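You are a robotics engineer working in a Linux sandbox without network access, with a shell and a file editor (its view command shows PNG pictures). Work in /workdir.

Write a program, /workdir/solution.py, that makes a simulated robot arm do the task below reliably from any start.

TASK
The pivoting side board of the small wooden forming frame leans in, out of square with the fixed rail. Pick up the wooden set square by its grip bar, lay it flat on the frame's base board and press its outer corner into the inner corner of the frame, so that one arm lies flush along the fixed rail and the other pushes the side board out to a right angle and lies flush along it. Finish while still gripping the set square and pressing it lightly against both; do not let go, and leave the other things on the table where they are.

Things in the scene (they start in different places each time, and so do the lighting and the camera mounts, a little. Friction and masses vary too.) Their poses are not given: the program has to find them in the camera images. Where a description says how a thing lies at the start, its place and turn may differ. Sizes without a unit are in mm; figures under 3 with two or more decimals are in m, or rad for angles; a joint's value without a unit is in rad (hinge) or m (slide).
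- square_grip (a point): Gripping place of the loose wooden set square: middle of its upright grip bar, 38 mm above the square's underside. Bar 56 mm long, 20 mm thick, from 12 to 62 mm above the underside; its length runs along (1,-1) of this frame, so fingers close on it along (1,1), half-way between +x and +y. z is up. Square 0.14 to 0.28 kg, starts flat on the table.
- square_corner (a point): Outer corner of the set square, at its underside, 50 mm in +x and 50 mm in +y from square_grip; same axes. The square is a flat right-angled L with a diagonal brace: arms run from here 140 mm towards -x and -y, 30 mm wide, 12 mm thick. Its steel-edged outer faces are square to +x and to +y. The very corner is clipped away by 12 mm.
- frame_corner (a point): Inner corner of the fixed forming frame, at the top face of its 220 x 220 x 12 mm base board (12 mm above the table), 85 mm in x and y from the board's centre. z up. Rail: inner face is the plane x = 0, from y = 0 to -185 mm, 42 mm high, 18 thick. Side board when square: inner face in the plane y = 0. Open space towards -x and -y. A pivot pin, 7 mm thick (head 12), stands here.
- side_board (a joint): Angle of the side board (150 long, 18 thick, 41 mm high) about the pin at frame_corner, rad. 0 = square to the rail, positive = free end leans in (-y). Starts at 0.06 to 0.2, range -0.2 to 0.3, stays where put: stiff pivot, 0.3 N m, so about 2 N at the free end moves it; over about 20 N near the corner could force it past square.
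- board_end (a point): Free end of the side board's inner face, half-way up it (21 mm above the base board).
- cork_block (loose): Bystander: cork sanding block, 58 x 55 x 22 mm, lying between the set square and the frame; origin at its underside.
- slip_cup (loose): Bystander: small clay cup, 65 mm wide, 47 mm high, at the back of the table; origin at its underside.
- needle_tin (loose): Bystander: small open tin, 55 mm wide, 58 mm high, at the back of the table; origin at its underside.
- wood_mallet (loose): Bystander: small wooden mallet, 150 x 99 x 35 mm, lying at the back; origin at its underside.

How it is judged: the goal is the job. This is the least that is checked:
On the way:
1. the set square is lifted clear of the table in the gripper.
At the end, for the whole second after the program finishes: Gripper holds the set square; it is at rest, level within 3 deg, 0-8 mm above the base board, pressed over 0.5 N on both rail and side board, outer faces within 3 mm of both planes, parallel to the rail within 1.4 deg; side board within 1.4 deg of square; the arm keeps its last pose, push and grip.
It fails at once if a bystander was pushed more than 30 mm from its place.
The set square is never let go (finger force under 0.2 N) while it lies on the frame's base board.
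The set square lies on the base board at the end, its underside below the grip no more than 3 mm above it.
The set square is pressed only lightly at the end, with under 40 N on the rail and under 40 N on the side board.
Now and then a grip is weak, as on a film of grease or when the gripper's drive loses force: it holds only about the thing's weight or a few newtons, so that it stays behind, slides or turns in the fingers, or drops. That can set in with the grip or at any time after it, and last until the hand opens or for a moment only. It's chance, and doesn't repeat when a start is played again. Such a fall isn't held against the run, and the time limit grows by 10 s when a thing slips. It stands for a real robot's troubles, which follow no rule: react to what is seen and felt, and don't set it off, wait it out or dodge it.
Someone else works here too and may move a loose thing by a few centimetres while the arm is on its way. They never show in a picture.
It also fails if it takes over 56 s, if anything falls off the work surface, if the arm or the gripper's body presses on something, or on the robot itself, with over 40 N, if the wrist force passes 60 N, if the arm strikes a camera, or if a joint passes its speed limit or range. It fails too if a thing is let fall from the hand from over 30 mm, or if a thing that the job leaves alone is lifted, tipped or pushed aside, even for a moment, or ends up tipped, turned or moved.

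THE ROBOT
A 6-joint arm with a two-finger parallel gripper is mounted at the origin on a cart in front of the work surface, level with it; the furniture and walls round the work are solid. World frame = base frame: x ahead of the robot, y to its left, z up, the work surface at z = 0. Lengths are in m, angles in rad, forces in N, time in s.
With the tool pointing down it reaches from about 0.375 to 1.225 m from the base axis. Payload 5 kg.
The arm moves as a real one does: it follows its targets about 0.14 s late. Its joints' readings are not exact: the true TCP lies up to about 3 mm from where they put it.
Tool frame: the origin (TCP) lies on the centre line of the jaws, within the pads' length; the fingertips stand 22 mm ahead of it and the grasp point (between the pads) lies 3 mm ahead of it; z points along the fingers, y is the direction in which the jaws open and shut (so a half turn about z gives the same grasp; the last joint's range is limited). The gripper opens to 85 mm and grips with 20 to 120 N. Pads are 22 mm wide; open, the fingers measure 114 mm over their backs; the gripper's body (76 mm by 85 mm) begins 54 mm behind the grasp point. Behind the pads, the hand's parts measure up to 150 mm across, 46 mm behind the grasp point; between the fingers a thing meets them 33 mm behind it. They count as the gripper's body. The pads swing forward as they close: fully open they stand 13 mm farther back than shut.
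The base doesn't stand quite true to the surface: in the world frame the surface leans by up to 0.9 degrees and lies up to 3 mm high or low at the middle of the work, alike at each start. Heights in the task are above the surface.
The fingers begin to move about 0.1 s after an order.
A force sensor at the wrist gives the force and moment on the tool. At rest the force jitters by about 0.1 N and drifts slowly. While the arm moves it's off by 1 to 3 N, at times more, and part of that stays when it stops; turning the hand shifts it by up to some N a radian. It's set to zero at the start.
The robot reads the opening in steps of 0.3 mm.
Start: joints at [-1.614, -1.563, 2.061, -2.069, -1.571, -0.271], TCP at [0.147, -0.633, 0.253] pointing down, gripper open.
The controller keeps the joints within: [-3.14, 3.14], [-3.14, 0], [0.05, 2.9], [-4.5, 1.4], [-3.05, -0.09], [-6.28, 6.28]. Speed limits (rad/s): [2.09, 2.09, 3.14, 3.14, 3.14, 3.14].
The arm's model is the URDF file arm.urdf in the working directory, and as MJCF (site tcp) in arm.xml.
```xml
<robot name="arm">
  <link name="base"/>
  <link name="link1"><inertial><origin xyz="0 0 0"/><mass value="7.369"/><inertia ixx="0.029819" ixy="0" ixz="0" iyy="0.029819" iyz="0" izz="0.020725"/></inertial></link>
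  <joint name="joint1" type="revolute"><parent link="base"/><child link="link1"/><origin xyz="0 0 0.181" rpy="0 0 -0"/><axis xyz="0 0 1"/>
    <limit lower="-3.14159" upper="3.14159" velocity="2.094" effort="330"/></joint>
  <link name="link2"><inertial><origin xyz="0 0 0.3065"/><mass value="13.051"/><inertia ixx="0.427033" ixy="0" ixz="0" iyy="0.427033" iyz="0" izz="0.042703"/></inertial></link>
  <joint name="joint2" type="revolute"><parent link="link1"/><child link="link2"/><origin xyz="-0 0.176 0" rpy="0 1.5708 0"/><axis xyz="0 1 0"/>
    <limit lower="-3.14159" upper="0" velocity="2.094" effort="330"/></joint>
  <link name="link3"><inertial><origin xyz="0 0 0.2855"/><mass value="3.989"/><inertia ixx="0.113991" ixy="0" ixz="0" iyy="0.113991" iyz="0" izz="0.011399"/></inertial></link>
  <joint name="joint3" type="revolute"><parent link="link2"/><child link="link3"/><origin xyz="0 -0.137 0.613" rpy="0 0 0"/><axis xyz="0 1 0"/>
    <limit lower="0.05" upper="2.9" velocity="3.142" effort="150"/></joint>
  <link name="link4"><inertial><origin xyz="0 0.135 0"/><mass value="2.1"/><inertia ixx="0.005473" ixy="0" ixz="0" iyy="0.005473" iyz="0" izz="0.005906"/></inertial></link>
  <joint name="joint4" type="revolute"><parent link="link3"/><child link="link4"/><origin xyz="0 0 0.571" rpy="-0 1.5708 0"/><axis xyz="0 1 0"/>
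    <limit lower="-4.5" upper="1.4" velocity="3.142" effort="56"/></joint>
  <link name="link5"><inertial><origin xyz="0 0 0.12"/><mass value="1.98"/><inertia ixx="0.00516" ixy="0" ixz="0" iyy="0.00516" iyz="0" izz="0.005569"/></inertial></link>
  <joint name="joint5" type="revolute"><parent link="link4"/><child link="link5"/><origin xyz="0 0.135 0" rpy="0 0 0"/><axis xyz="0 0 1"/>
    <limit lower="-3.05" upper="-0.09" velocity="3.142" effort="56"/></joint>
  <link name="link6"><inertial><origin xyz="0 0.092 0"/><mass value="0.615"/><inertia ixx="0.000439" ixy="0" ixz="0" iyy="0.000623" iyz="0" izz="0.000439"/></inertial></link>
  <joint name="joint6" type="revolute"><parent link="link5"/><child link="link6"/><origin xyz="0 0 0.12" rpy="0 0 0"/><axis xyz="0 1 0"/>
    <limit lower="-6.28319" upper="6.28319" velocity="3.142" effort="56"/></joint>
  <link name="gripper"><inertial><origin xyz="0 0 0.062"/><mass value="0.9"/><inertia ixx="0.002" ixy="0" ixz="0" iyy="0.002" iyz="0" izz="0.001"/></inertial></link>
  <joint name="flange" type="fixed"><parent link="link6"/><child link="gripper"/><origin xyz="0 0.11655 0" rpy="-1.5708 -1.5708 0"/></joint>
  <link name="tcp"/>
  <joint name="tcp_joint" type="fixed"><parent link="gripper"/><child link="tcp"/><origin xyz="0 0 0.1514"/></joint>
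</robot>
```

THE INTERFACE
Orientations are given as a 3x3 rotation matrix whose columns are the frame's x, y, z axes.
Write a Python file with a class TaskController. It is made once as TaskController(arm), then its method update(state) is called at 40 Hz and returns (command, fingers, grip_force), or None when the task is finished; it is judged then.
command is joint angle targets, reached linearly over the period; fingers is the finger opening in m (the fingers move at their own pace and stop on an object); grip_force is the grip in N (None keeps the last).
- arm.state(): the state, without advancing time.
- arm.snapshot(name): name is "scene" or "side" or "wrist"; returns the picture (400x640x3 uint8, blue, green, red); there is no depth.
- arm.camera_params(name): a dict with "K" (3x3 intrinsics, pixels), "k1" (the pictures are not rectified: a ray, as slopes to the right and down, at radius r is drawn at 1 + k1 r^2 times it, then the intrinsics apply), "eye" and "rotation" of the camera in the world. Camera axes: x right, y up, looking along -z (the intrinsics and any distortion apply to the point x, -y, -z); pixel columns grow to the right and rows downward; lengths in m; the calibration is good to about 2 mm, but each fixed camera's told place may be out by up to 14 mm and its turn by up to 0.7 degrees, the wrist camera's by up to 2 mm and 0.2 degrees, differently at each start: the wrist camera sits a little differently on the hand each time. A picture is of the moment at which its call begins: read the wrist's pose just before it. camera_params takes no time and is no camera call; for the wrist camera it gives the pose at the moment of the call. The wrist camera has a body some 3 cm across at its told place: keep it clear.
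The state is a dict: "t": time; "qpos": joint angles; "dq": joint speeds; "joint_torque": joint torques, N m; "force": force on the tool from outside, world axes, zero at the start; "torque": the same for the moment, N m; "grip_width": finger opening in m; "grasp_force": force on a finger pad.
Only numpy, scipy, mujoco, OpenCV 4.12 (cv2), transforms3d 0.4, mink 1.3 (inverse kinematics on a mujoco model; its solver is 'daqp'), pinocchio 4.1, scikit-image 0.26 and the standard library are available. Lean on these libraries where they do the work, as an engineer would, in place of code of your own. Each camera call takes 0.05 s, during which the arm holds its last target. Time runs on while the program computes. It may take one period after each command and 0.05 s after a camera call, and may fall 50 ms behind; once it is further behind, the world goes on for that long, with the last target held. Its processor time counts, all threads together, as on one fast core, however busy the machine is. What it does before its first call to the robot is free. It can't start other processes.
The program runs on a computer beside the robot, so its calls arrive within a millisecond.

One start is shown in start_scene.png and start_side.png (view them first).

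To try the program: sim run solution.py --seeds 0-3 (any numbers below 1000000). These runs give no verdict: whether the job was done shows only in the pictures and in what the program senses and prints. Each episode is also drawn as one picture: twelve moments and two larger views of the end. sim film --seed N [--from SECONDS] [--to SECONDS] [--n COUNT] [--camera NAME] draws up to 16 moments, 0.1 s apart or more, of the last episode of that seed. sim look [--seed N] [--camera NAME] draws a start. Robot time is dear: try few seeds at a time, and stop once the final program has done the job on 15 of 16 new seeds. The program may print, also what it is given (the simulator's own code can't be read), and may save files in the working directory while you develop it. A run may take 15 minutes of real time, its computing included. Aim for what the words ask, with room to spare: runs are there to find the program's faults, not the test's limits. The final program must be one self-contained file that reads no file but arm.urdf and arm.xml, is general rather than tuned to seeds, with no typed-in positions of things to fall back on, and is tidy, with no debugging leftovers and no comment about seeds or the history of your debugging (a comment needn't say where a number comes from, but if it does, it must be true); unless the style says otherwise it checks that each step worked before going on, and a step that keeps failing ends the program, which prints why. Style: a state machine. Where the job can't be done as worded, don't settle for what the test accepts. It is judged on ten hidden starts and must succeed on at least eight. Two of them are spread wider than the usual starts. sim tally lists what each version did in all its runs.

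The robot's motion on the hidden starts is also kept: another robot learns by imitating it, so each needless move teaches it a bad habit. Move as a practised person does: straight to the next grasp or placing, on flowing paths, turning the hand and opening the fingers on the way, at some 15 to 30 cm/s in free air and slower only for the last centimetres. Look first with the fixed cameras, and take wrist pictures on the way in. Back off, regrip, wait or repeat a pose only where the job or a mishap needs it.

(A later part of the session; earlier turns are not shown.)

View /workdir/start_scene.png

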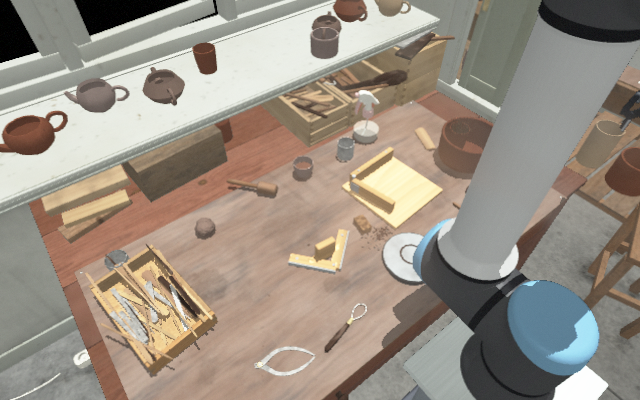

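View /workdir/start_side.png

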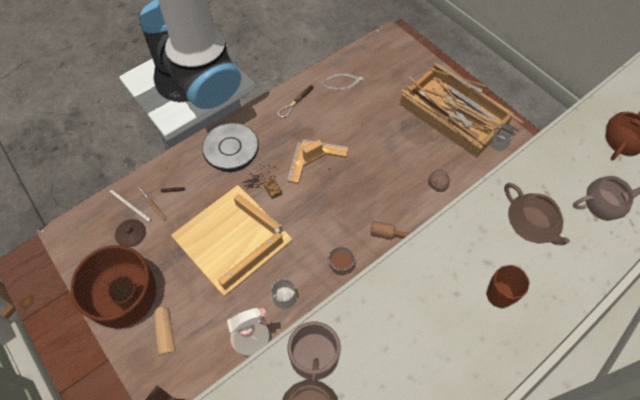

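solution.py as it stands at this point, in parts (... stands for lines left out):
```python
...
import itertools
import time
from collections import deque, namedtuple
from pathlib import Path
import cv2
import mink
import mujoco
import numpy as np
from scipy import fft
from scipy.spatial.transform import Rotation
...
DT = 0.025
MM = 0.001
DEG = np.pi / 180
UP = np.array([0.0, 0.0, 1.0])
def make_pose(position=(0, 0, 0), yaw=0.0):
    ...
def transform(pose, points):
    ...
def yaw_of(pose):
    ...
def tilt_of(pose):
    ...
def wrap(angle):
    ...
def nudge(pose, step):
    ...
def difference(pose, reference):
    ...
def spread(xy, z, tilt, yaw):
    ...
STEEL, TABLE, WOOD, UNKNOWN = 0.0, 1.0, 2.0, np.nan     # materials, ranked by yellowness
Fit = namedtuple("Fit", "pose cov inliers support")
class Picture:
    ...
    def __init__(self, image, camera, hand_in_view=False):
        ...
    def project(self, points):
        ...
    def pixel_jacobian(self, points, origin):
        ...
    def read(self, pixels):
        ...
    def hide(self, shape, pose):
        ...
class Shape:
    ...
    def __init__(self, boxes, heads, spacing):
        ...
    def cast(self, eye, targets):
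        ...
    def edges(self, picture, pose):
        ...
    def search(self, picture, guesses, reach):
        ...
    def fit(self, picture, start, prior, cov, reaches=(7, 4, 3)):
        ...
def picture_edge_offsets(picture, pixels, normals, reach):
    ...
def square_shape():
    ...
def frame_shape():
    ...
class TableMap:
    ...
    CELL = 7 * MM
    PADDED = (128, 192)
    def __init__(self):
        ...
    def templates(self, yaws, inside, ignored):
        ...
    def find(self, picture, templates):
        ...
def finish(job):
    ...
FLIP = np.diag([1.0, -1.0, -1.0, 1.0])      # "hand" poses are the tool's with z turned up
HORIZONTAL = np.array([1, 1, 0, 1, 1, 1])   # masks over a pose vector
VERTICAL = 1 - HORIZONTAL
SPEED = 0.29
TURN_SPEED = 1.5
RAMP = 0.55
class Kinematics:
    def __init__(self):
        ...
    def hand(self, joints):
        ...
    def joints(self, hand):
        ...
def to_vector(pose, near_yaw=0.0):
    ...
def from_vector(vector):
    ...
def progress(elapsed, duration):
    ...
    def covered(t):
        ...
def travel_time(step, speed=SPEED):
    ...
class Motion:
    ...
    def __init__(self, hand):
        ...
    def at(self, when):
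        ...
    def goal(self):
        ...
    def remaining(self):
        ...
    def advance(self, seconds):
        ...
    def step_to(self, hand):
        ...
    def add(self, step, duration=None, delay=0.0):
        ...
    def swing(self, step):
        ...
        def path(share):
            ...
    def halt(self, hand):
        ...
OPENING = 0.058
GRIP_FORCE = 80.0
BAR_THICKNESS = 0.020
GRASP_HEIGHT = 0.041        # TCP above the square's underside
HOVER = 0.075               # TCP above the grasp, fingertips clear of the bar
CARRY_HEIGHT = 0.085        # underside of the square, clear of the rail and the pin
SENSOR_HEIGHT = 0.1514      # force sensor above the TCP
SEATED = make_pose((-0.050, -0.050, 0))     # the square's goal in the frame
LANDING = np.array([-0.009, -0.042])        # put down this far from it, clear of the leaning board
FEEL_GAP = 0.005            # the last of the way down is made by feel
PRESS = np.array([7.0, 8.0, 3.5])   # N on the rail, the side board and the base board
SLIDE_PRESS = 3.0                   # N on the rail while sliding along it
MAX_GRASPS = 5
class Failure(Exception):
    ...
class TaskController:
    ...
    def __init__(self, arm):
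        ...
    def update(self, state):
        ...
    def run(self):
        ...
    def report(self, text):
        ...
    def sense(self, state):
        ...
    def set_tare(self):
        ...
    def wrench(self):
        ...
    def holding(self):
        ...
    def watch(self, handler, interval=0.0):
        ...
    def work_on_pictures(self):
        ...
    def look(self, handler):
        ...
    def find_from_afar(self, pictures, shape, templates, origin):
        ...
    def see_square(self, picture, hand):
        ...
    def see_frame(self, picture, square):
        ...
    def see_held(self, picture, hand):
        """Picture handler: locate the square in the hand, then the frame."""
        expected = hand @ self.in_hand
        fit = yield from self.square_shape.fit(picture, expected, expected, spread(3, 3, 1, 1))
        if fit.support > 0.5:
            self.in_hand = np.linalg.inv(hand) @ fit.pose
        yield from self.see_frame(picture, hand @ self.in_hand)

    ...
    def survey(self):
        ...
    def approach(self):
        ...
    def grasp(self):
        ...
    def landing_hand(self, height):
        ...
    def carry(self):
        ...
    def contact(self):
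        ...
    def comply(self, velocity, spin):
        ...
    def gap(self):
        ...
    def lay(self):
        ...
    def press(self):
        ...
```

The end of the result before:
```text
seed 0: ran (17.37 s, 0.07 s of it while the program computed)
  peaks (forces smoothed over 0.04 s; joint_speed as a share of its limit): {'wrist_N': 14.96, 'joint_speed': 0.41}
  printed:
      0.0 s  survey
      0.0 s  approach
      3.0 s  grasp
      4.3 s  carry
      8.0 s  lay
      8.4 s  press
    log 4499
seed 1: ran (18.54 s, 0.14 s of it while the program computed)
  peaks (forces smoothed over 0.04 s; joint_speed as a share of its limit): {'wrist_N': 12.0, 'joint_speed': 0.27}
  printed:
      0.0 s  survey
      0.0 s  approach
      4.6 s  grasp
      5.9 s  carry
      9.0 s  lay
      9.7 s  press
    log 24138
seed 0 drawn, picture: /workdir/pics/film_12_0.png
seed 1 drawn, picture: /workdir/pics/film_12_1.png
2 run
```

```bash
cd /workdir; python3 dev/show.py 4499 fits; python3 dev/show.py 4499 log 0 7.8 5;python3 dev/show.py 4499 log 7.8 12 2; python3 dev/show.py 4499 log 12 18 10; python3 dev/show.py 4499 pics
```

View /workdir/dev/p.png

View /workdir/pics/film_12_0.png

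```text
scene 0.0 [ 146.8 -633.2  253.3   -0.     0.   -76.9]
      S [ 519.9  -135.07   -0.3     0.48    0.3   177.7 ] 238 0.92 [0.7 0.8 1.  0.4 0.4 0.3] 
      F [622.59 288.63  11.26   0.48   0.53 -14.45] 129 1.0 [0.8 0.6 0.9 0.4 0.4 0.3] 
side 0.05 [ 146.8 -633.2  253.3   -0.     0.   -76.9]
      S [ 527.33 -130.94   -0.15   -0.27   -0.2   178.33] 257 0.91 [0.6 0.3 1.  0.4 0.5 0.3] 
      F [620.49 298.21  12.04   0.25   0.15 -13.71] 133 1.0 [0.7 0.7 1.  0.4 0.3 0.3] 
wrist 2.2 [ 489.4 -285.6  241.4    0.     0.   -54.6]
      S [ 535.75 -131.37   -1.24   -0.34    0.03  177.72] 153 0.99 [0.3 0.7 1.5 0.6 0.6 0.4] [ -98.75  126.97 -242.79   -0.24   -0.31 -127.65]
      F [633.57 299.93  12.26   0.28   0.31 -13.96] 12 1.0 [2.1 3.7 2.5 0.6 0.6 0.7] 
wrist 2.55 [ 519.1 -193.6  191.9   -0.1    0.   -50.1]
      S [ 534.61 -131.47   -2.84   -1.1     0.19  177.82] 216 0.98 [0.2 0.2 0.8 0.6 0.6 0.2] [ -37.8    51.89 -194.7    -0.79   -0.71 -132.06]
      F [633.04 298.59  13.48   0.57  -0.01 -14.16] 53 1.0 [0.5 2.7 1.8 0.4 0.4 0.2] 
wrist 2.9 [ 535.1 -134.9  137.    -0.5    0.1  -47.5]
      S [ 533.71 -131.72   -2.71   -0.37    0.53  177.93] 234 0.93 [0.2 0.1 0.6 0.4 0.6 0.1] [  -4.09    2.05 -139.69   -0.24    0.4  -134.6 ]
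      F [631.91 298.59  13.29   0.6   -0.06 -14.14] 46 1.0 [0.4 1.9 1.5 0.3 0.3 0.1] 
wrist 3.35 [ 534.9 -130.4  106.    -0.7    0.4  -47.1]
      S [ 533.55 -131.94   -3.16    0.09    0.7   177.94] 216 0.93 [0.2 0.1 0.5 0.4 0.6 0.1] [  -0.26   -0.7  -109.13    0.27    0.79 -134.94]
      F [631.75 298.56  13.28   0.6   -0.06 -14.14] 31 1.0 [0.5 2.  1.6 0.3 0.3 0.2] 
wrist 4.22 [ 534.5 -132.2   38.3    0.1    0.6  -47.1]
      S [ 534.37 -132.01   -2.71   -0.2     0.67  177.99] 137 0.93 [0.2 0.2 0.6 0.9 0.5 0.1] [   0.16    0.35  -40.97   -0.2    -0.17 -134.95]
      F [631.91 298.59  13.29   0.6   -0.06 -14.14] 0 0.0 [1.6 2.4 1.7 0.3 0.3 0.2] 
wrist 4.33 [ 534.5 -132.2   38.3    0.1    0.6  -47.1]
      S [ 534.36 -132.08   -2.9    -0.47    0.7   178.  ] 136 0.92 [0.2 0.2 0.6 0.9 0.5 0.1] [   0.21    0.29  -41.16   -0.4    -0.35 -134.94]
      F [631.91 298.59  13.29   0.6   -0.06 -14.14] 0 0.0 [1.6 2.4 1.7 0.3 0.3 0.2] 
wrist 4.75 [ 533.8 -131.8   65.3    0.     0.8  -47.1]
      S [ 533.52 -131.93   24.2    -0.79    0.94  177.99] 135 0.92 [0.2 0.2 0.6 0.9 0.5 0.1] [   0.3     0.14  -41.15   -0.66   -0.5  -134.94]
      F [631.76 298.88  13.52   0.58  -0.05 -14.14] 17 1.0 [0.6 2.3 1.5 0.3 0.3 0.2] 
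wrist 5.17 [ 535.2 -114.5  124.7   -0.3    0.8  -38.8]
      S [ 535.01 -114.76   83.7    -1.25    0.56 -173.69] 135 0.92 [0.1 0.2 0.6 0.9 0.5 0.1] [   0.32    0.18  -41.03   -0.64   -0.79 -134.94]
      F [631.37 297.88  13.34   0.57  -0.08 -14.14] 42 1.0 [0.4 1.3 1.3 0.3 0.3 0.1] 
wrist 5.6 [538.5 -43.1 126.4  -0.4   0.7  -5. ]
      S [ 538.37  -43.24   85.04   -1.1    -0.24 -139.97] 125 0.86 [0.2 0.2 0.6 0.7 0.7 0.1] [   0.33    0.24  -41.32   -0.57   -1.01 -134.93]
      F [630.35 295.56  13.01   0.51  -0.07 -14.17] 88 1.0 [0.3 0.4 0.9 0.2 0.2 0.1] 
wrist 6.03 [541.7  33.1 126.4  -0.6   0.4  31.5]
      S [ 541.68   33.1    85.25   -0.31   -1.07 -103.5 ] 126 0.87 [0.2 0.2 0.6 0.5 0.9 0.1] [   0.46    0.31  -41.09   -0.49   -1.43 -134.96]
      F [630.45 293.24  13.35   0.52  -0.14 -14.22] 39 1.0 [0.4 0.5 0.9 0.2 0.2 0.1] 
wrist 6.45 [545.  108.1 126.4  -0.8   0.   67.9]
      S [544.84 108.03  85.46   0.91  -0.89 -67.03] 121 0.83 [0.2 0.2 0.7 0.7 0.9 0.1] [   0.41    0.28  -40.94   -0.21   -1.96 -134.98]
      F [630.36 291.99  12.38   0.44  -0.13 -14.18] 77 1.0 [0.2 0.3 0.7 0.2 0.2 0.1] 
wrist 6.88 [548.7 182.7 126.1  -1.1  -0.5 104.1]
      S [548.63 182.3   85.21   0.99  -0.19 -30.93] 123 0.85 [0.2 0.2 0.7 0.8 0.8 0.1] [   0.46    0.33  -40.88   -0.19   -2.12 -135.  ]
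      F [631.18 291.79  11.99   0.41  -0.11 -14.17] 78 1.0 [0.2 0.2 0.5 0.1 0.2 0.1] 
wrist 7.45 [550.9 217.4 110.1  -1.5  -1.  120.8]
      S [551.13 216.62  69.32   0.69   0.02 -14.25] 120 0.83 [0.2 0.2 0.7 0.9 0.7 0.1] [   0.47    0.33  -40.8    -0.22   -2.39 -135.02]
      F [631.43 291.95  12.01   0.4   -0.1  -14.18] 71 1.0 [0.2 0.2 0.4 0.1 0.2 0.1] 
wrist 14.43 [572.4 257.4  57.4  -2.8   3.1 120.9]
      S [569.68 255.61  16.43  -0.92   3.87 -14.41] 123 0.85 [0.2 0.2 0.7 0.9 0.7 0.1] [   0.41    0.35  -41.13   -0.32   -1.95 -135.2 ]
      F [631.45 291.89  12.26   0.4   -0.11 -14.21] 54 1.0 [0.2 0.2 0.4 0.1 0.2 0.1] 
0.00 appro w85.4 g0.0  [ 146.8 -633.2  253.3   -0.     0.   -76.9] v0.00 [0. 0. 0.]
0.23 appro w83.0 g0.0  [ 146.9 -633.2  253.3   -0.     0.   -76.9] v0.00 [-0.2 -0.1 -0.3]
0.35 appro w66.3 g0.0  [ 149.1 -632.3  253.3   -0.     0.   -76.8] v0.04 [-0.9  0.7  0.6]
0.47 appro w57.9 g0.0  [ 158.9 -628.1  253.3   -0.     0.   -76.4] v0.12 [-0.5 -0.9 -0.3]
0.60 appro w57.9 g0.0  [ 179.5 -618.6  253.3    0.     0.   -75.5] v0.22 [-2.3 -0.7 -0. ]
0.72 appro w57.9 g0.0  [ 209.  -603.4  253.3    0.     0.   -74.1] v0.29 [-2.1 -2.1 -0.2]
0.85 appro w57.9 g0.0  [ 241.4 -584.4  253.4    0.     0.   -72.5] v0.31 [ 0.2 -1.9  0.2]
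0.97 appro w57.9 g0.0  [ 273.2 -563.2  253.4    0.     0.   -70.8] v0.31 [-2.  -0.9 -0.7]
1.10 appro w57.9 g0.0  [ 303.5 -540.2  253.4    0.     0.   -69.2] v0.30 [ 0.  -0.2 -0.5]
1.23 appro w57.9 g0.0  [ 332.1 -515.6  253.4    0.     0.   -67.5] v0.30 [ 0.3  0.2 -0.2]
1.35 appro w57.9 g0.0  [ 358.9 -489.6  253.4    0.     0.   -65.9] v0.30 [-1.   1.4 -2.3]
1.48 appro w57.9 g0.0  [ 383.9 -462.4  253.4    0.     0.   -64.2] v0.29 [0.  0.3 0.5]
1.60 appro w57.9 g0.0  [ 406.9 -434.   253.4    0.     0.   -62.6] v0.29 [-0.1  1.2  0.5]
1.73 appro w57.9 g0.0  [ 427.9 -404.5  253.4    0.1    0.   -60.9] v0.29 [ 0.6  1.1 -0.6]
1.85 appro w57.9 g0.0  [ 446.9 -374.2  253.4    0.1    0.   -59.3] v0.29 [ 0.8 -0.6 -0.7]
1.98 appro w57.9 g0.0  [ 464.  -343.1  252.7    0.1    0.   -57.6] v0.28 [-0.3 -1.2  0.3]
2.10 appro w57.9 g0.0  [ 478.9 -311.3  248.7    0.1    0.   -55.9] v0.29 [-0.7  0.1  1.7]
2.27 appro w57.9 g0.0  [ 496.7 -265.2  232.7    0.1    0.   -53.6] v0.10 [ 2.2  3.4 -0.1]
2.40 appro w57.9 g0.0  [ 506.5 -233.6  215.9    0.1    0.   -52. ] v0.32 [-0.4 -0.5 -1. ]
2.52 appro w57.9 g0.0  [ 516.8 -200.1  196.    -0.     0.   -50.4] v0.32 [-2.5 -0.4 -0.1]
2.70 appro w57.9 g0.0  [ 530.8 -159.1  167.7   -0.3    0.   -48.6] v0.25 [-0.   1.8 -0.9]
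2.83 appro w57.9 g0.0  [ 534.5 -140.9  147.8   -0.4    0.   -47.8] v0.19 [-0.6  1.7  0. ]
3.00 grasp w57.9 g0.0  [ 535.1 -131.   125.2   -0.8    0.2  -47.3] v0.10 [-1.2 -1.  -0.2]
3.12 grasp w57.9 g0.0  [ 534.9 -129.5  116.8   -1.     0.2  -47.2] v0.05 [-0.5  0.3 -0.8]
3.25 grasp w57.9 g0.0  [ 534.9 -129.7  112.    -0.9    0.3  -47.2] v0.04 [-0.4 -0.1  0.7]
3.42 grasp w57.9 g0.0  [ 534.9 -130.9   98.    -0.5    0.4  -47.1] v0.04 [-1.  -0.3 -0.2]
3.55 grasp w57.9 g0.0  [ 534.7 -131.3   81.2   -0.4    0.5  -47.1] v0.15 [ 0.  -1.  -0.8]
3.67 grasp w57.9 g0.0  [ 534.5 -131.6   61.9   -0.2    0.6  -47.1] v0.15 [-1.5 -0.5 -0.4]
3.80 grasp w57.9 g0.0  [ 534.1 -131.8   47.1    0.     0.7  -47.1] v0.09 [-0.1 -0.5 -0.3]
3.92 grasp w57.9 g0.0  [ 533.9 -131.9   40.     0.1    0.7  -47.1] v0.04 [-0.9  0.3 -0.8]
4.05 grasp w41.0 g0.0  [ 534.  -132.    38.2    0.1    0.7  -47.1] v0.01 [-0.6  0.2 -0.2]
4.17 grasp w22.1 g0.5  [ 534.  -132.    37.9    0.1    0.7  -47.1] v0.00 [-0.5  0.4  0.2]
4.40 carry w19.1 g77.5  [ 534.5 -132.2   38.3    0.1    0.6  -47.1] v0.00 [-1.3  1.4  8.5]
4.53 carry w19.1 g77.9  [ 533.9 -131.9   39.7    0.1    0.7  -47.1] v0.03 [-0.4  0.6 -4.1]
4.65 carry w19.1 g77.9  [ 533.7 -131.8   49.5    0.1    0.8  -47.1] v0.12 [ 0.1 -0.1 -4.7]
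4.83 carry w19.1 g78.0  [ 534.  -131.8   80.9   -0.1    0.8  -47. ] v0.07 [-0.2  0.1 -1.8]
4.95 carry w19.1 g78.0  [ 534.3 -130.6  104.1   -0.1    0.8  -46.4] v0.18 [ 0.1 -0.4 -1.8]
5.08 carry w19.1 g77.9  [ 534.8 -124.5  119.8   -0.2    0.8  -43.5] v0.11 [-0.7 -1.8 -3.1]
5.25 carry w19.1 g77.9  [ 535.7 -103.6  125.9   -0.3    0.8  -33.6] v0.05 [-0.5 -1.1 -1.6]
5.38 carry w19.1 g77.9  [536.7 -83.6 126.3  -0.4   0.8 -24.2] v0.18 [-1.1 -0.  -2.8]
5.50 carry w19.1 g77.9  [537.8 -61.1 126.4  -0.4   0.8 -13.6] v0.18 [-2.4 -1.5 -2.4]
5.67 carry w19.1 g78.0  [539.1 -29.  126.4  -0.5   0.6   1.7] v0.06 [ 0.   1.8 -1.7]
5.80 carry w19.1 g77.9  [540.   -7.3 126.3  -0.6   0.6  12. ] v0.18 [-0.1 -1.3 -2.1]
5.92 carry w19.1 g77.9  [541.1  15.4 126.3  -0.6   0.5  22.9] v0.18 [ 0.2 -0.8 -0.3]
6.10 carry w19.1 g78.0  [542.2  46.8 126.4  -0.7   0.3  38.2] v0.06 [-0.3  1.9 -1.8]
6.22 carry w19.1 g77.9  [543.   68.  126.4  -0.7   0.2  48.5] v0.18 [-2.5 -3.2 -2. ]
6.35 carry w19.1 g77.9  [544.1  90.5 126.4  -0.8   0.2  59.3] v0.18 [-1.9 -2.1 -1.6]
6.53 carry w19.1 g77.9  [545.7 121.8 126.4  -0.9  -0.1  74.7] v0.06 [-2.  -1.3 -2.9]
6.65 carry w19.1 g77.9  [546.7 143.1 126.4  -1.   -0.2  85. ] v0.18 [ 0.8 -2.3 -3.1]
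6.78 carry w19.1 g77.9  [547.9 165.6 126.3  -1.   -0.4  95.8] v0.18 [-1.  -2.2 -3.1]
6.95 carry w19.1 g77.9  [549.2 194.4 125.8  -1.2  -0.7 109.7] v0.05 [-0.7  0.2 -2. ]
7.08 carry w19.1 g77.9  [549.6 207.8 125.5  -1.3  -0.8 116.1] v0.09 [-0.2 -1.  -1.9]
7.20 carry w19.1 g77.9  [550.  214.9 124.6  -1.4  -0.9 119.5] v0.04 [-0.5 -1.  -2.2]
7.33 carry w19.1 g77.9  [550.5 217.  120.2  -1.4  -1.  120.5] v0.05 [ 0.4 -1.3 -2.1]
7.45 carry w19.1 g77.9  [551.2 217.5 104.3  -1.5  -1.  120.8] v0.33 [-0.5 -0.5 -2.1]
7.62 carry w19.1 g77.9  [551.1 217.6  89.1  -1.5  -1.  120.8] v0.13 [-0.6 -1.5 -3.6]
7.75 carry w19.1 g77.9  [551.  217.7  74.   -1.5  -1.  120.8] v0.11 [-1.  -1.5 -2.8]
7.80 carry w19.1 g77.9  [551.  217.8  69.   -1.6  -1.  120.8] v0.09 [ 0.1 -1.  -3.2]
7.85 carry w19.1 g77.9  [551.  217.9  65.   -1.6  -1.  120.8] v0.07 [ 0.4 -1.5 -3. ]
7.90 carry w19.1 g77.9  [551.  218.   62.   -1.7  -1.  120.8] v0.06 [-0.1 -0.8 -2.9]
7.95 carry w19.1 g77.9  [551.  218.   59.8  -1.7  -1.1 120.8] v0.04 [-0.5 -1.4 -3.1]
8.00 lay w19.1 g77.9  [ -9.39 -42.17   6.28   0.01   0.08  -0.  ] [ 0.37  0.1  -1.58] [0.1 1.8 3. ] [0.37 0.05 0.02]
8.05 lay w19.1 g77.9  [ -9.35 -42.14   5.51   0.     0.06  -0.  ] [ 0.33  0.07 -1.11] [-0.2  1.2  3.1] [0.25 0.11 0.02]
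8.10 lay w19.1 g77.9  [ -9.3  -42.11   5.02  -0.     0.05  -0.  ] [ 0.28  0.05 -0.92] [-0.4  1.3  2.5] [0.27 0.14 0.02]
8.15 lay w19.1 g77.9  [ -9.25 -42.09   4.64  -0.01   0.04  -0.  ] [ 0.24  0.04 -0.84] [ 0.1  0.2 -0.2] [ 0.05 -0.02  0.  ]
8.20 lay w19.1 g77.9  [ -9.24 -42.08   4.31  -0.01   0.03   0.  ] [ 0.23  0.03 -0.81] [ 0.   0.1 -0.3] [ 0.02 -0.02 -0.  ]
8.25 lay w19.1 g77.9  [ -9.23 -42.08   3.99  -0.01   0.03   0.  ] [ 0.22  0.02 -0.79] [-0.1  0.5 -0.4] [0.09 0.03 0.01]
8.30 lay w19.1 g77.9  [ -9.22 -42.08   3.69  -0.01   0.03  -0.  ] [ 0.21  0.03 -0.79] [-0.2  0.3 -0.3] [0.05 0.05 0.01]
8.35 lay w19.1 g77.9  [ -9.22 -42.08   3.39  -0.01   0.03   0.  ] [ 0.21  0.02 -0.79] [ 0.1  0.7 -0.7] [ 0.12 -0.02 -0.  ]
8.40 press w19.1 g77.9  [ -9.22 -42.07   3.09  -0.01   0.03   0.  ] [ 0.27  0.06 -0.65] [-0.1  0.7 -1.3] [0.09 0.05 0.02]
8.45 press w19.1 g78.3  [ -9.14 -42.06   2.85  -0.01   0.02  -0.  ] [ 0.58  0.33 -0.42] [ 0.1  1.2 -3.6] [0.09 0.21 0.07]
8.50 press w19.1 g78.5  [ -9.03 -41.99   2.68  -0.     0.01   0.  ] [ 1.15  0.81 -0.23] [ 0.2  1.5 -5.1] [0.08 0.46 0.12]
8.55 press w19.1 g78.6  [ -8.9  -41.79   2.56   0.01   0.02   0.  ] [ 1.91  1.45 -0.06] [ 0.9  1.8 -5.8] [0.14 0.6  0.15]
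8.60 press w19.1 g78.6  [ -8.62 -41.41   2.5    0.01   0.04   0.  ] [2.68 2.24 0.04] [ 1.   2.  -5.9] [0.18 0.67 0.15]
8.65 press w19.1 g78.6  [ -8.18 -40.75   2.47   0.02   0.08   0.  ] [3.35 3.09 0.1 ] [ 1.   2.6 -5.3] [0.31 0.63 0.15]
8.70 press w19.1 g78.6  [ -7.54 -39.78   2.48   0.03   0.12   0.  ] [3.83 4.04 0.13] [ 0.8  2.1 -5.1] [0.21 0.51 0.13]
8.75 press w19.1 g78.4  [ -6.8  -38.51   2.49   0.04   0.16  -0.  ] [4.04 4.84 0.14] [-0.   1.1 -4.1] [0.03 0.49 0.11]
8.80 press w19.1 g78.3  [ -6.01 -36.93   2.49   0.06   0.21  -0.  ] [4.   5.4  0.13] [-0.   1.  -2.8] [0.04 0.36 0.09]
8.85 press w19.1 g78.2  [ -5.24 -35.11   2.5    0.07   0.26  -0.  ] [3.76 5.77 0.1 ] [ 0.8  0.8 -1.8] [0.04 0.1  0.07]
8.90 press w19.1 g78.1  [ -4.52 -33.16   2.49   0.08   0.3   -0.  ] [3.47 6.   0.08] [-0.1  1.4 -1.6] [0.16 0.18 0.05]
8.95 press w19.1 g78.1  [ -3.92 -31.14   2.47   0.09   0.33  -0.01] [3.18 6.15 0.07] [ 1.   1.7 -1.2] [ 0.24 -0.06  0.05]
9.00 press w19.1 g78.1  [ -3.41 -29.07   2.44   0.09   0.36  -0.  ] [2.94 6.23 0.08] [-0.   1.4 -2.1] [0.18 0.13 0.04]
9.05 press w19.1 g78.1  [ -2.98 -27.01   2.42   0.1    0.37  -0.  ] [2.73 6.31 0.08] [ 0.5  4.  -1.9] [-0.05  0.07  0.27]
9.10 press w19.1 g78.2  [ -2.67 -25.02   2.35   0.1    0.39  -0.  ] [2.61 6.42 0.13] [ 0.5  3.6 -2. ] [-0.14  0.11  0.27]
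9.15 press w19.1 g78.2  [ -2.39 -22.96   2.32   0.11   0.4   -0.  ] [2.5  6.47 0.15] [-0.3  3.2 -2.5] [-0.21  0.27  0.27]
9.20 press w19.1 g78.2  [ -2.16 -20.88   2.29   0.11   0.41  -0.  ] [2.39 6.5  0.15] [-0.2  3.9 -2.1] [-0.09  0.27  0.27]
9.25 press w19.1 g78.2  [ -1.97 -18.82   2.28   0.1    0.43  -0.  ] [2.3  6.53 0.15] [ 0.1  3.5 -2.6] [-0.18  0.21  0.28]
9.30 press w19.1 g78.2  [ -1.81 -16.75   2.26   0.09   0.44  -0.  ] [2.23 6.49 0.15] [ 0.2  3.7 -2.1] [-0.13  0.22  0.29]
9.35 press w19.1 g78.2  [ -1.69 -14.68   2.24   0.08   0.46  -0.  ] [2.13 6.11 0.15] [-0.3  3.2 -2.2] [-0.21  0.3   0.29]
9.40 press w19.1 g78.2  [ -1.57 -12.66   2.22   0.07   0.48  -0.  ] [1.94 5.46 0.15] [ 0.9  3.6 -3. ] [-0.13  0.1   0.29]
9.45 press w19.1 g78.2  [ -1.46 -10.78   2.2    0.06   0.5   -0.  ] [1.74 4.7  0.16] [ 0.3  3.1 -2.9] [-0.2   0.22  0.29]
9.50 press w19.1 g78.2  [-1.36 -9.13  2.19  0.04  0.52 -0.  ] [1.55 3.96 0.15] [ 0.6  3.2 -2.4] [-0.18  0.17  0.28]
9.55 press w19.1 g78.2  [-1.26 -7.72  2.18  0.03  0.54 -0.  ] [1.39 3.29 0.14] [ 0.2  3.1 -2.1] [-0.18  0.26  0.27]
9.60 press w19.1 g78.2  [-1.17 -6.54  2.16  0.01  0.56 -0.  ] [1.26 2.71 0.14] [-0.2  3.4 -3.2] [-0.12  0.37  0.27]
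9.65 press w19.1 g78.2  [-1.07 -5.57  2.14 -0.    0.58 -0.  ] [1.15 2.22 0.14] [-0.   3.7 -2.7] [-0.08  0.32  0.28]
9.70 press w19.1 g78.2  [-0.98 -4.78  2.12 -0.02  0.6  -0.  ] [1.06 1.81 0.15] [ 0.4  3.3 -2.4] [-0.16  0.26  0.28]
9.75 press w19.1 g78.2  [-0.88 -4.13  2.1  -0.03  0.63 -0.  ] [0.97 1.48 0.14] [ 0.5  3.6 -2.3] [-0.1   0.23  0.27]
9.80 press w19.1 g78.2  [-0.78 -3.61  2.09 -0.04  0.65 -0.  ] [0.9  1.22 0.14] [ 0.4  3.1 -2.3] [-0.16  0.21  0.28]
9.85 press w19.1 g78.2  [-0.69 -3.19  2.07 -0.05  0.68 -0.  ] [0.85 1.01 0.14] [ 0.4  3.1 -2.6] [-0.16  0.23  0.27]
9.90 press w19.1 g78.2  [-0.59 -2.84  2.05 -0.06  0.7  -0.01] [0.8  0.84 0.14] [ 1.1  3.2 -2.4] [-0.18  0.21  0.24]
9.95 press w19.1 g78.3  [-0.55 -2.59  1.99 -0.08  0.73 -0.01] [0.81 0.71 0.18] [ 1.6  3.6 -2.9] [-0.19  0.33  0.18]
10.00 press w19.1 g78.3  [-0.5  -2.37  1.95 -0.1   0.75 -0.01] [0.81 0.59 0.22] [ 2.1  3.8 -3.2] [-0.2   0.4   0.15]
10.05 press w19.1 g78.4  [-0.46 -2.2   1.92 -0.11  0.78 -0.01] [0.82 0.5  0.25] [ 3.   4.1 -3.9] [-0.21  0.45  0.09]
10.10 press w19.1 g78.7  [-0.42 -2.07  1.9  -0.13  0.81 -0.01] [0.82 0.42 0.29] [ 3.8  4.8 -5.5] [-0.2   0.54  0.04]
10.15 press w19.1 g79.1  [-0.4  -1.99  1.89 -0.15  0.85 -0.01] [0.82 0.38 0.36] [ 5.9  6.  -7.8] [-0.33  0.65  0.02]
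10.20 press w19.1 g79.3  [-0.41 -1.94  1.89 -0.17  0.89 -0.01] [0.84 0.34 0.44] [ 7.1  6.9 -8.9] [-0.3   0.64  0.03]
10.25 press w19.1 g79.3  [-0.42 -1.9   1.91 -0.2   0.94 -0.01] [0.83 0.32 0.51] [ 7.8  7.1 -9.1] [-0.26  0.57  0.02]
10.30 press w19.1 g79.2  [-0.43 -1.86  1.94 -0.22  0.99 -0.01] [0.83 0.29 0.55] [ 7.4  6.9 -8.4] [-0.19  0.6   0.01]
10.35 press w19.1 g79.1  [-0.45 -1.83  1.98 -0.24  1.04 -0.02] [0.83 0.27 0.57] [ 7.1  6.5 -7.2] [-0.15  0.54  0.01]
10.40 press w19.1 g79.0  [-0.46 -1.8   2.04 -0.26  1.09 -0.02] [0.84 0.26 0.56] [ 6.9  5.7 -6.4] [-0.2   0.45  0.  ]
10.45 press w19.1 g78.9  [-0.48 -1.77  2.08 -0.28  1.14 -0.02] [0.86 0.27 0.55] [ 6.7  5.3 -5.6] [-0.22  0.43 -0.  ]
10.50 press w19.1 g78.9  [-0.48 -1.74  2.12 -0.3   1.19 -0.02] [0.87 0.28 0.54] [ 6.6  5.4 -5.8] [-0.21  0.45 -0.01]
10.55 press w19.1 g78.9  [-0.49 -1.72  2.16 -0.32  1.23 -0.02] [0.88 0.29 0.53] [ 6.7  5.5 -5.8] [-0.23  0.46 -0.01]
10.60 press w19.1 g78.9  [-0.5  -1.7   2.2  -0.34  1.28 -0.02] [0.89 0.3  0.54] [ 6.8  5.8 -6.2] [-0.24  0.5  -0.01]
10.65 press w19.1 g78.9  [-0.51 -1.68  2.23 -0.36  1.32 -0.02] [0.9  0.31 0.55] [ 7.   6.2 -6.5] [-0.24  0.5  -0.02]
10.70 press w19.1 g78.9  [-0.51 -1.65  2.27 -0.38  1.36 -0.02] [0.9  0.3  0.56] [ 7.   6.2 -6.7] [-0.27  0.53 -0.02]
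10.75 press w19.1 g78.9  [-0.52 -1.62  2.3  -0.4   1.4  -0.02] [0.9  0.3  0.57] [ 7.5  6.4 -6.7] [-0.23  0.45 -0.02]
10.80 press w19.1 g78.9  [-0.53 -1.59  2.34 -0.42  1.45 -0.02] [0.9  0.3  0.58] [ 7.5  6.4 -6.5] [-0.22  0.44 -0.03]
10.85 press w19.1 g78.9  [-0.53 -1.56  2.39 -0.44  1.49 -0.02] [0.89 0.29 0.58] [ 7.5  6.2 -6.2] [-0.23  0.44 -0.03]
10.90 press w19.1 g78.9  [-0.54 -1.54  2.43 -0.46  1.53 -0.02] [0.9  0.29 0.58] [ 7.1  6.  -6.2] [-0.24  0.48 -0.03]
10.95 press w19.1 g78.9  [-0.55 -1.51  2.47 -0.48  1.57 -0.03] [0.9  0.3  0.57] [ 7.1  6.  -5.9] [-0.24  0.47 -0.03]
11.00 press w19.1 g78.9  [-0.55 -1.48  2.51 -0.5   1.61 -0.03] [0.91 0.3  0.56] [ 7.1  5.9 -5.7] [-0.26  0.49 -0.04]
11.05 press w19.1 g78.9  [-0.56 -1.46  2.54 -0.52  1.65 -0.03] [0.92 0.3  0.57] [ 7.1  5.9 -6. ] [-0.27  0.5  -0.04]
11.10 press w19.1 g78.9  [-0.57 -1.43  2.58 -0.54  1.69 -0.03] [0.92 0.31 0.57] [ 7.4  6.4 -6. ] [-0.2   0.47 -0.04]
11.15 press w19.1 g78.9  [-0.58 -1.4   2.62 -0.56  1.73 -0.03] [0.91 0.3  0.57] [ 7.8  6.3 -6. ] [-0.24  0.43 -0.04]
11.20 press w19.1 g78.9  [-0.59 -1.38  2.66 -0.58  1.77 -0.03] [0.9  0.3  0.57] [ 7.8  6.2 -6.1] [-0.26  0.42 -0.04]
11.25 press w19.1 g78.9  [-0.59 -1.35  2.7  -0.6   1.81 -0.03] [0.9  0.3  0.57] [ 7.7  6.3 -6.2] [-0.24  0.44 -0.05]
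11.30 press w19.1 g78.9  [-0.6  -1.32  2.73 -0.62  1.85 -0.03] [0.89 0.3  0.57] [ 7.7  6.4 -6.1] [-0.18  0.42 -0.05]
11.35 press w19.1 g78.9  [-0.61 -1.3   2.77 -0.64  1.88 -0.03] [0.89 0.3  0.57] [ 7.7  6.2 -5.8] [-0.21  0.39 -0.05]
11.40 press w19.1 g78.8  [-0.61 -1.27  2.81 -0.66  1.92 -0.03] [0.88 0.3  0.56] [ 7.5  6.3 -5.8] [-0.19  0.4  -0.05]
11.45 press w19.1 g78.8  [-0.63 -1.24  2.84 -0.68  1.96 -0.03] [0.89 0.29 0.56] [ 7.5  6.1 -5.4] [-0.21  0.39 -0.05]
11.50 press w19.1 g78.8  [-0.63 -1.21  2.88 -0.69  1.99 -0.03] [0.88 0.3  0.54] [ 7.4  6.1 -5.3] [-0.23  0.38 -0.05]
11.55 press w19.1 g78.8  [-0.64 -1.19  2.92 -0.71  2.03 -0.03] [0.89 0.3  0.55] [ 7.3  5.9 -5.8] [-0.26  0.41 -0.06]
11.60 press w19.1 g78.8  [-0.65 -1.16  2.95 -0.73  2.06 -0.04] [0.89 0.3  0.55] [ 7.6  6.1 -5.9] [-0.24  0.39 -0.06]
11.65 press w19.1 g78.8  [-0.66 -1.14  2.98 -0.75  2.09 -0.04] [0.89 0.31 0.56] [ 7.5  6.1 -6.3] [-0.26  0.41 -0.06]
11.70 press w19.1 g78.8  [-0.66 -1.12  3.02 -0.77  2.13 -0.04] [0.88 0.31 0.56] [ 7.5  6.4 -6. ] [-0.22  0.4  -0.07]
11.75 press w19.1 g78.8  [-0.67 -1.09  3.05 -0.79  2.16 -0.04] [0.89 0.3  0.57] [ 7.2  6.4 -6.1] [-0.19  0.45 -0.06]
11.80 press w19.1 g78.8  [-0.67 -1.06  3.09 -0.81  2.2  -0.04] [0.9  0.3  0.56] [ 7.2  6.  -6. ] [-0.24  0.44 -0.07]
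11.85 press w19.1 g78.8  [-0.68 -1.03  3.13 -0.82  2.23 -0.04] [0.9  0.3  0.56] [ 7.3  6.3 -5.9] [-0.19  0.41 -0.07]
11.90 press w19.1 g78.8  [-0.69 -1.01  3.17 -0.84  2.27 -0.04] [0.9  0.3  0.56] [ 7.   6.2 -5.7] [-0.23  0.47 -0.08]
11.95 press w19.1 g78.8  [-0.69 -0.98  3.2  -0.86  2.31 -0.04] [0.91 0.3  0.56] [ 6.9  6.1 -5.7] [-0.23  0.5  -0.08]
12.00 press w19.1 g78.8  [-0.7  -0.96  3.24 -0.88  2.35 -0.04] [0.92 0.3  0.56] [ 7.2  6.2 -5.9] [-0.21  0.46 -0.08]
12.00 press w19.1 g78.8  [-0.7  -0.96  3.24 -0.88  2.35 -0.04] [0.92 0.3  0.56] [ 7.2  6.2 -5.9] [-0.21  0.46 -0.08]
12.25 press w19.1 g78.9  [-0.74 -0.84  3.42 -0.98  2.54 -0.05] [0.92 0.31 0.58] [ 7.7  6.2 -6.4] [-0.29  0.44 -0.09]
12.50 press w19.1 g78.9  [-0.77 -0.72  3.63 -1.08  2.73 -0.05] [0.89 0.33 0.57] [ 7.4  6.2 -6.1] [-0.27  0.42 -0.1 ]
12.75 press w19.1 g78.8  [-0.81 -0.59  3.82 -1.2   2.9  -0.05] [0.91 0.33 0.57] [ 7.6  6.6 -6.3] [-0.23  0.36 -0.11]
13.00 press w19.1 g78.8  [-0.84 -0.48  4.02 -1.31  3.07 -0.06] [0.91 0.32 0.58] [ 7.2  6.8 -6.2] [-0.22  0.43 -0.13]
13.25 press w19.1 g78.9  [-0.87 -0.38  4.22 -1.42  3.25 -0.06] [0.92 0.31 0.58] [ 7.5  6.9 -6.3] [-0.25  0.39 -0.14]
13.50 press w19.1 g78.9  [-0.9  -0.32  4.42 -1.53  3.43 -0.07] [0.9  0.33 0.59] [ 7.7  7.1 -6.1] [-0.28  0.31 -0.16]
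13.75 press w19.1 g78.8  [-0.93 -0.29  4.61 -1.65  3.57 -0.07] [0.89 0.34 0.58] [ 7.3  7.6 -6. ] [-0.3   0.32 -0.17]
14.00 press w19.1 g78.8  [-0.96 -0.27  4.79 -1.77  3.7  -0.08] [0.89 0.35 0.59] [ 7.3  7.5 -6.1] [-0.35  0.3  -0.19]
14.25 press w19.1 g78.8  [-0.98 -0.25  4.98 -1.91  3.82 -0.08] [0.89 0.38 0.58] [ 7.2  7.8 -6.1] [-0.33  0.29 -0.2 ]
14.55 press w19.1 g78.8  [-0.95 -0.28  4.62 -2.3   3.57 -0.21] [0.81 0.3  0.47] [ 7.   8.  -6.1] [-0.3   0.27 -0.22]
14.80 press w19.1 g78.8  [-0.95 -0.29  4.65 -2.32  3.59 -0.21] [0.8  0.31 0.45] [ 6.9  8.  -5.8] [-0.27  0.27 -0.22]
15.05 press w19.1 g78.8  [-0.95 -0.28  4.65 -2.32  3.59 -0.21] [0.8  0.3  0.45] [ 6.8  8.  -5.9] [-0.28  0.27 -0.22]
15.30 press w19.1 g78.8  [-0.95 -0.29  4.65 -2.32  3.59 -0.21] [0.8  0.31 0.45] [ 6.8  7.9 -5.8] [-0.28  0.27 -0.21]
15.55 press w19.1 g78.8  [-0.95 -0.28  4.65 -2.32  3.59 -0.21] [0.8  0.3  0.45] [ 6.8  8.1 -5.7] [-0.25  0.26 -0.22]
15.80 press w19.1 g78.8  [-0.95 -0.28  4.65 -2.32  3.59 -0.21] [0.8  0.3  0.45] [ 6.9  8.  -5.8] [-0.28  0.25 -0.21]
```

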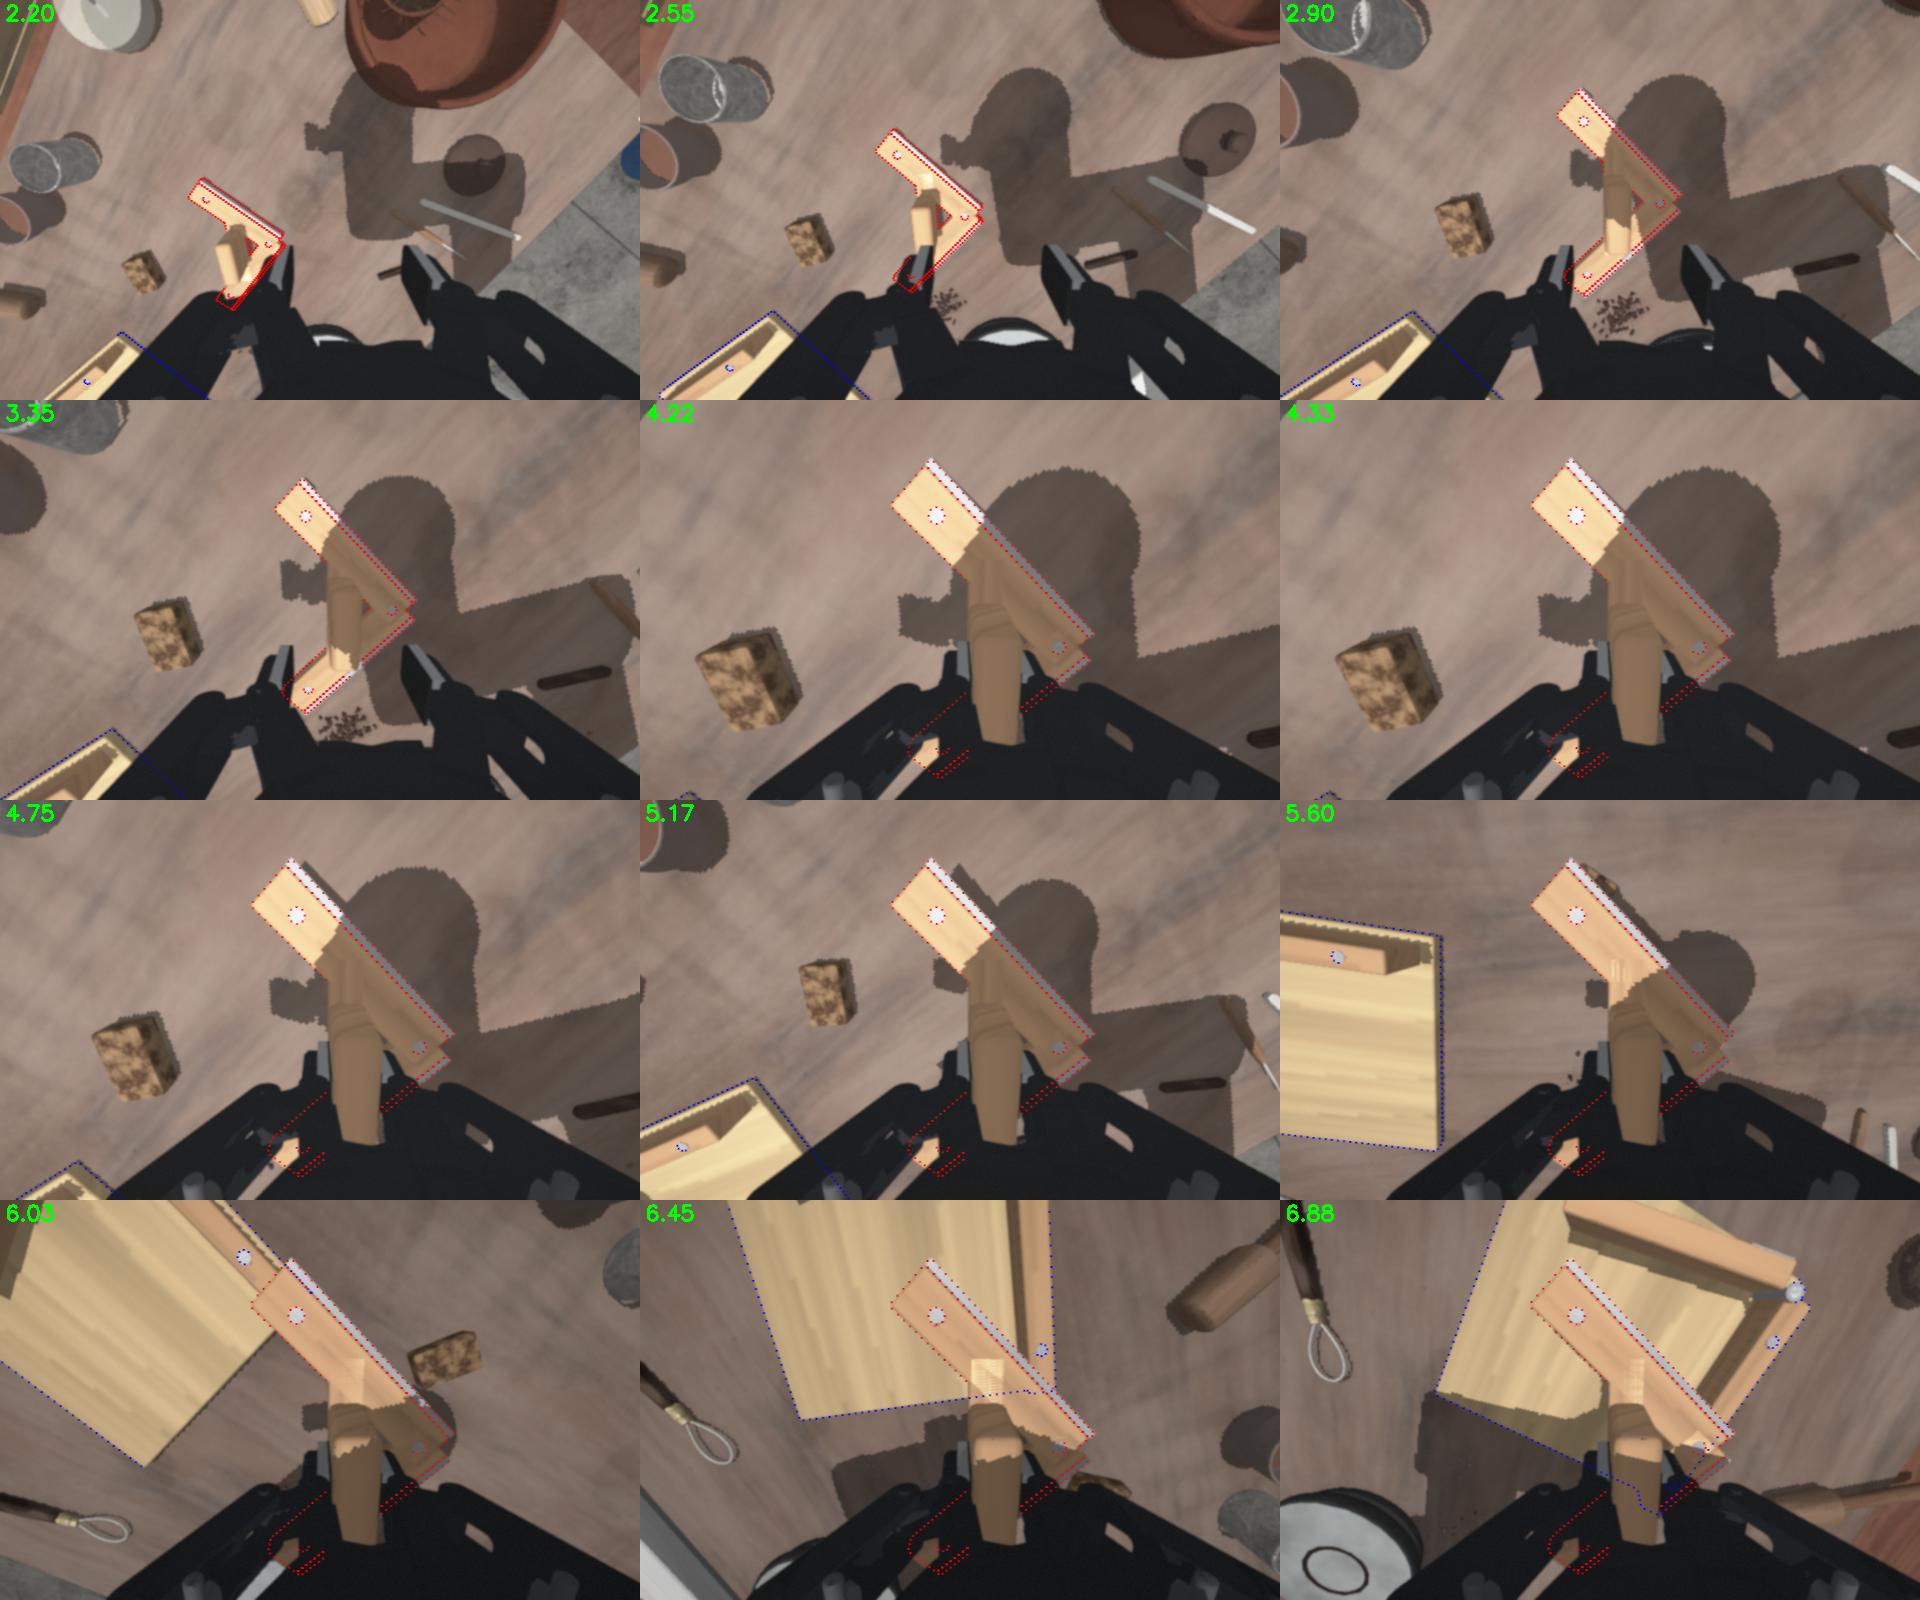

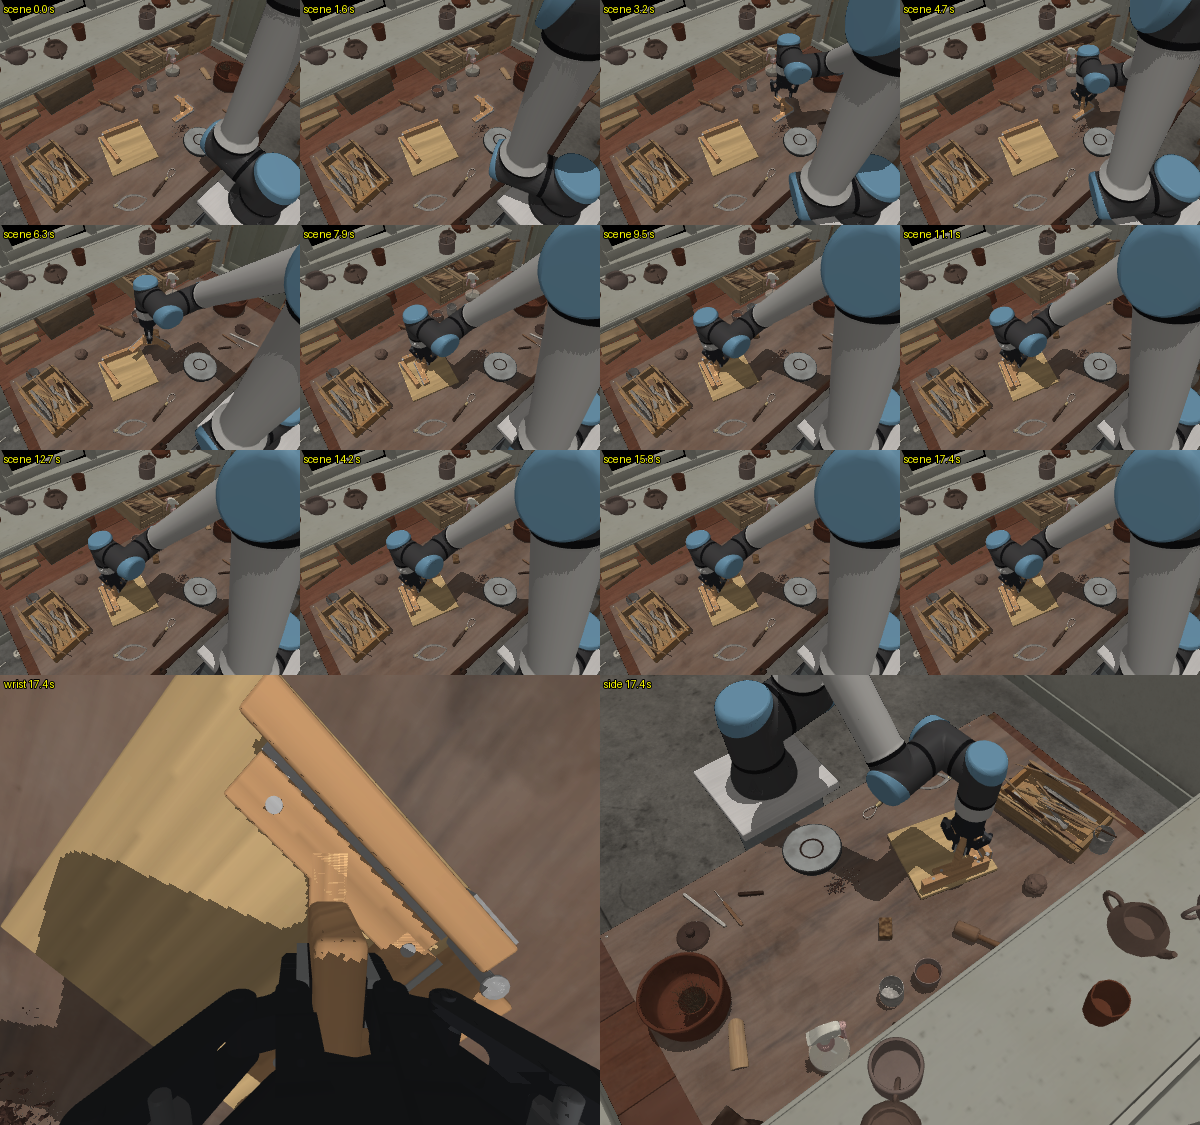

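```bash
cd /workdir; cp dev/logged.py dev/lever.py; sed -i 's/expected, expected, spread(3, 3, 1, 1)/expected, expected, spread(3, 3, 0.05, 1)/' dev/lever.py; cat >> dev/lever.py <<'E'
def _lay(self):
    self.motion.add(np.r_[0,0,.004,0,0,0.],0.3)
    for _ in range(30): yield
    self.set_tare()
    for F in (5,12,18,8):
        for k in range(70 if F==5 else 30):
            f,m=self.contact(); self.comply(np.r_[0.0004*(F-f[0])+np.clip(4*(self.gap()[0]-.001),0,.02),0,0],np.zeros(3)); yield
        w=np.mean(self.wrenches,0)-self.tare; A=self.frame[:3,:3]
        print((w[:3]@A).round(2),(w[3:]@A).round(3),self.gap().round(4))
TaskController.lay=_lay
E
sim run dev/lever.py --seeds 2
```

```text
seed 2: ran (13.56 s, 0.13 s of it while the program computed)
  peaks (forces smoothed over 0.04 s; joint_speed as a share of its limit): {'wrist_N': 17.85, 'joint_speed': 0.4}; upsets: ['square was moved 19 mm at 2.8 s']
  printed:
      0.0 s  survey
      0.0 s  approach
      3.3 s  grasp
      4.6 s  carry
      7.5 s  _lay
    [-3.98 -0.12  0.83] [0.01  1.085 0.052] [-0.0007  0.042  -0.009 ]
    [-11.4    0.05   2.19] [ 0.022  3.243 -0.015] [-0.0017  0.042  -0.009 ]
    [-17.59   0.14   3.76] [ 0.029  5.015 -0.057] [-0.0025  0.042  -0.009 ]
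    [-8.53 -0.01 -1.67] [0.059 2.661 0.003] [-0.0016  0.042  -0.009 ]
    log -2730
seed 2 drawn, picture: /workdir/pics/film_13_2.png
1 run
```

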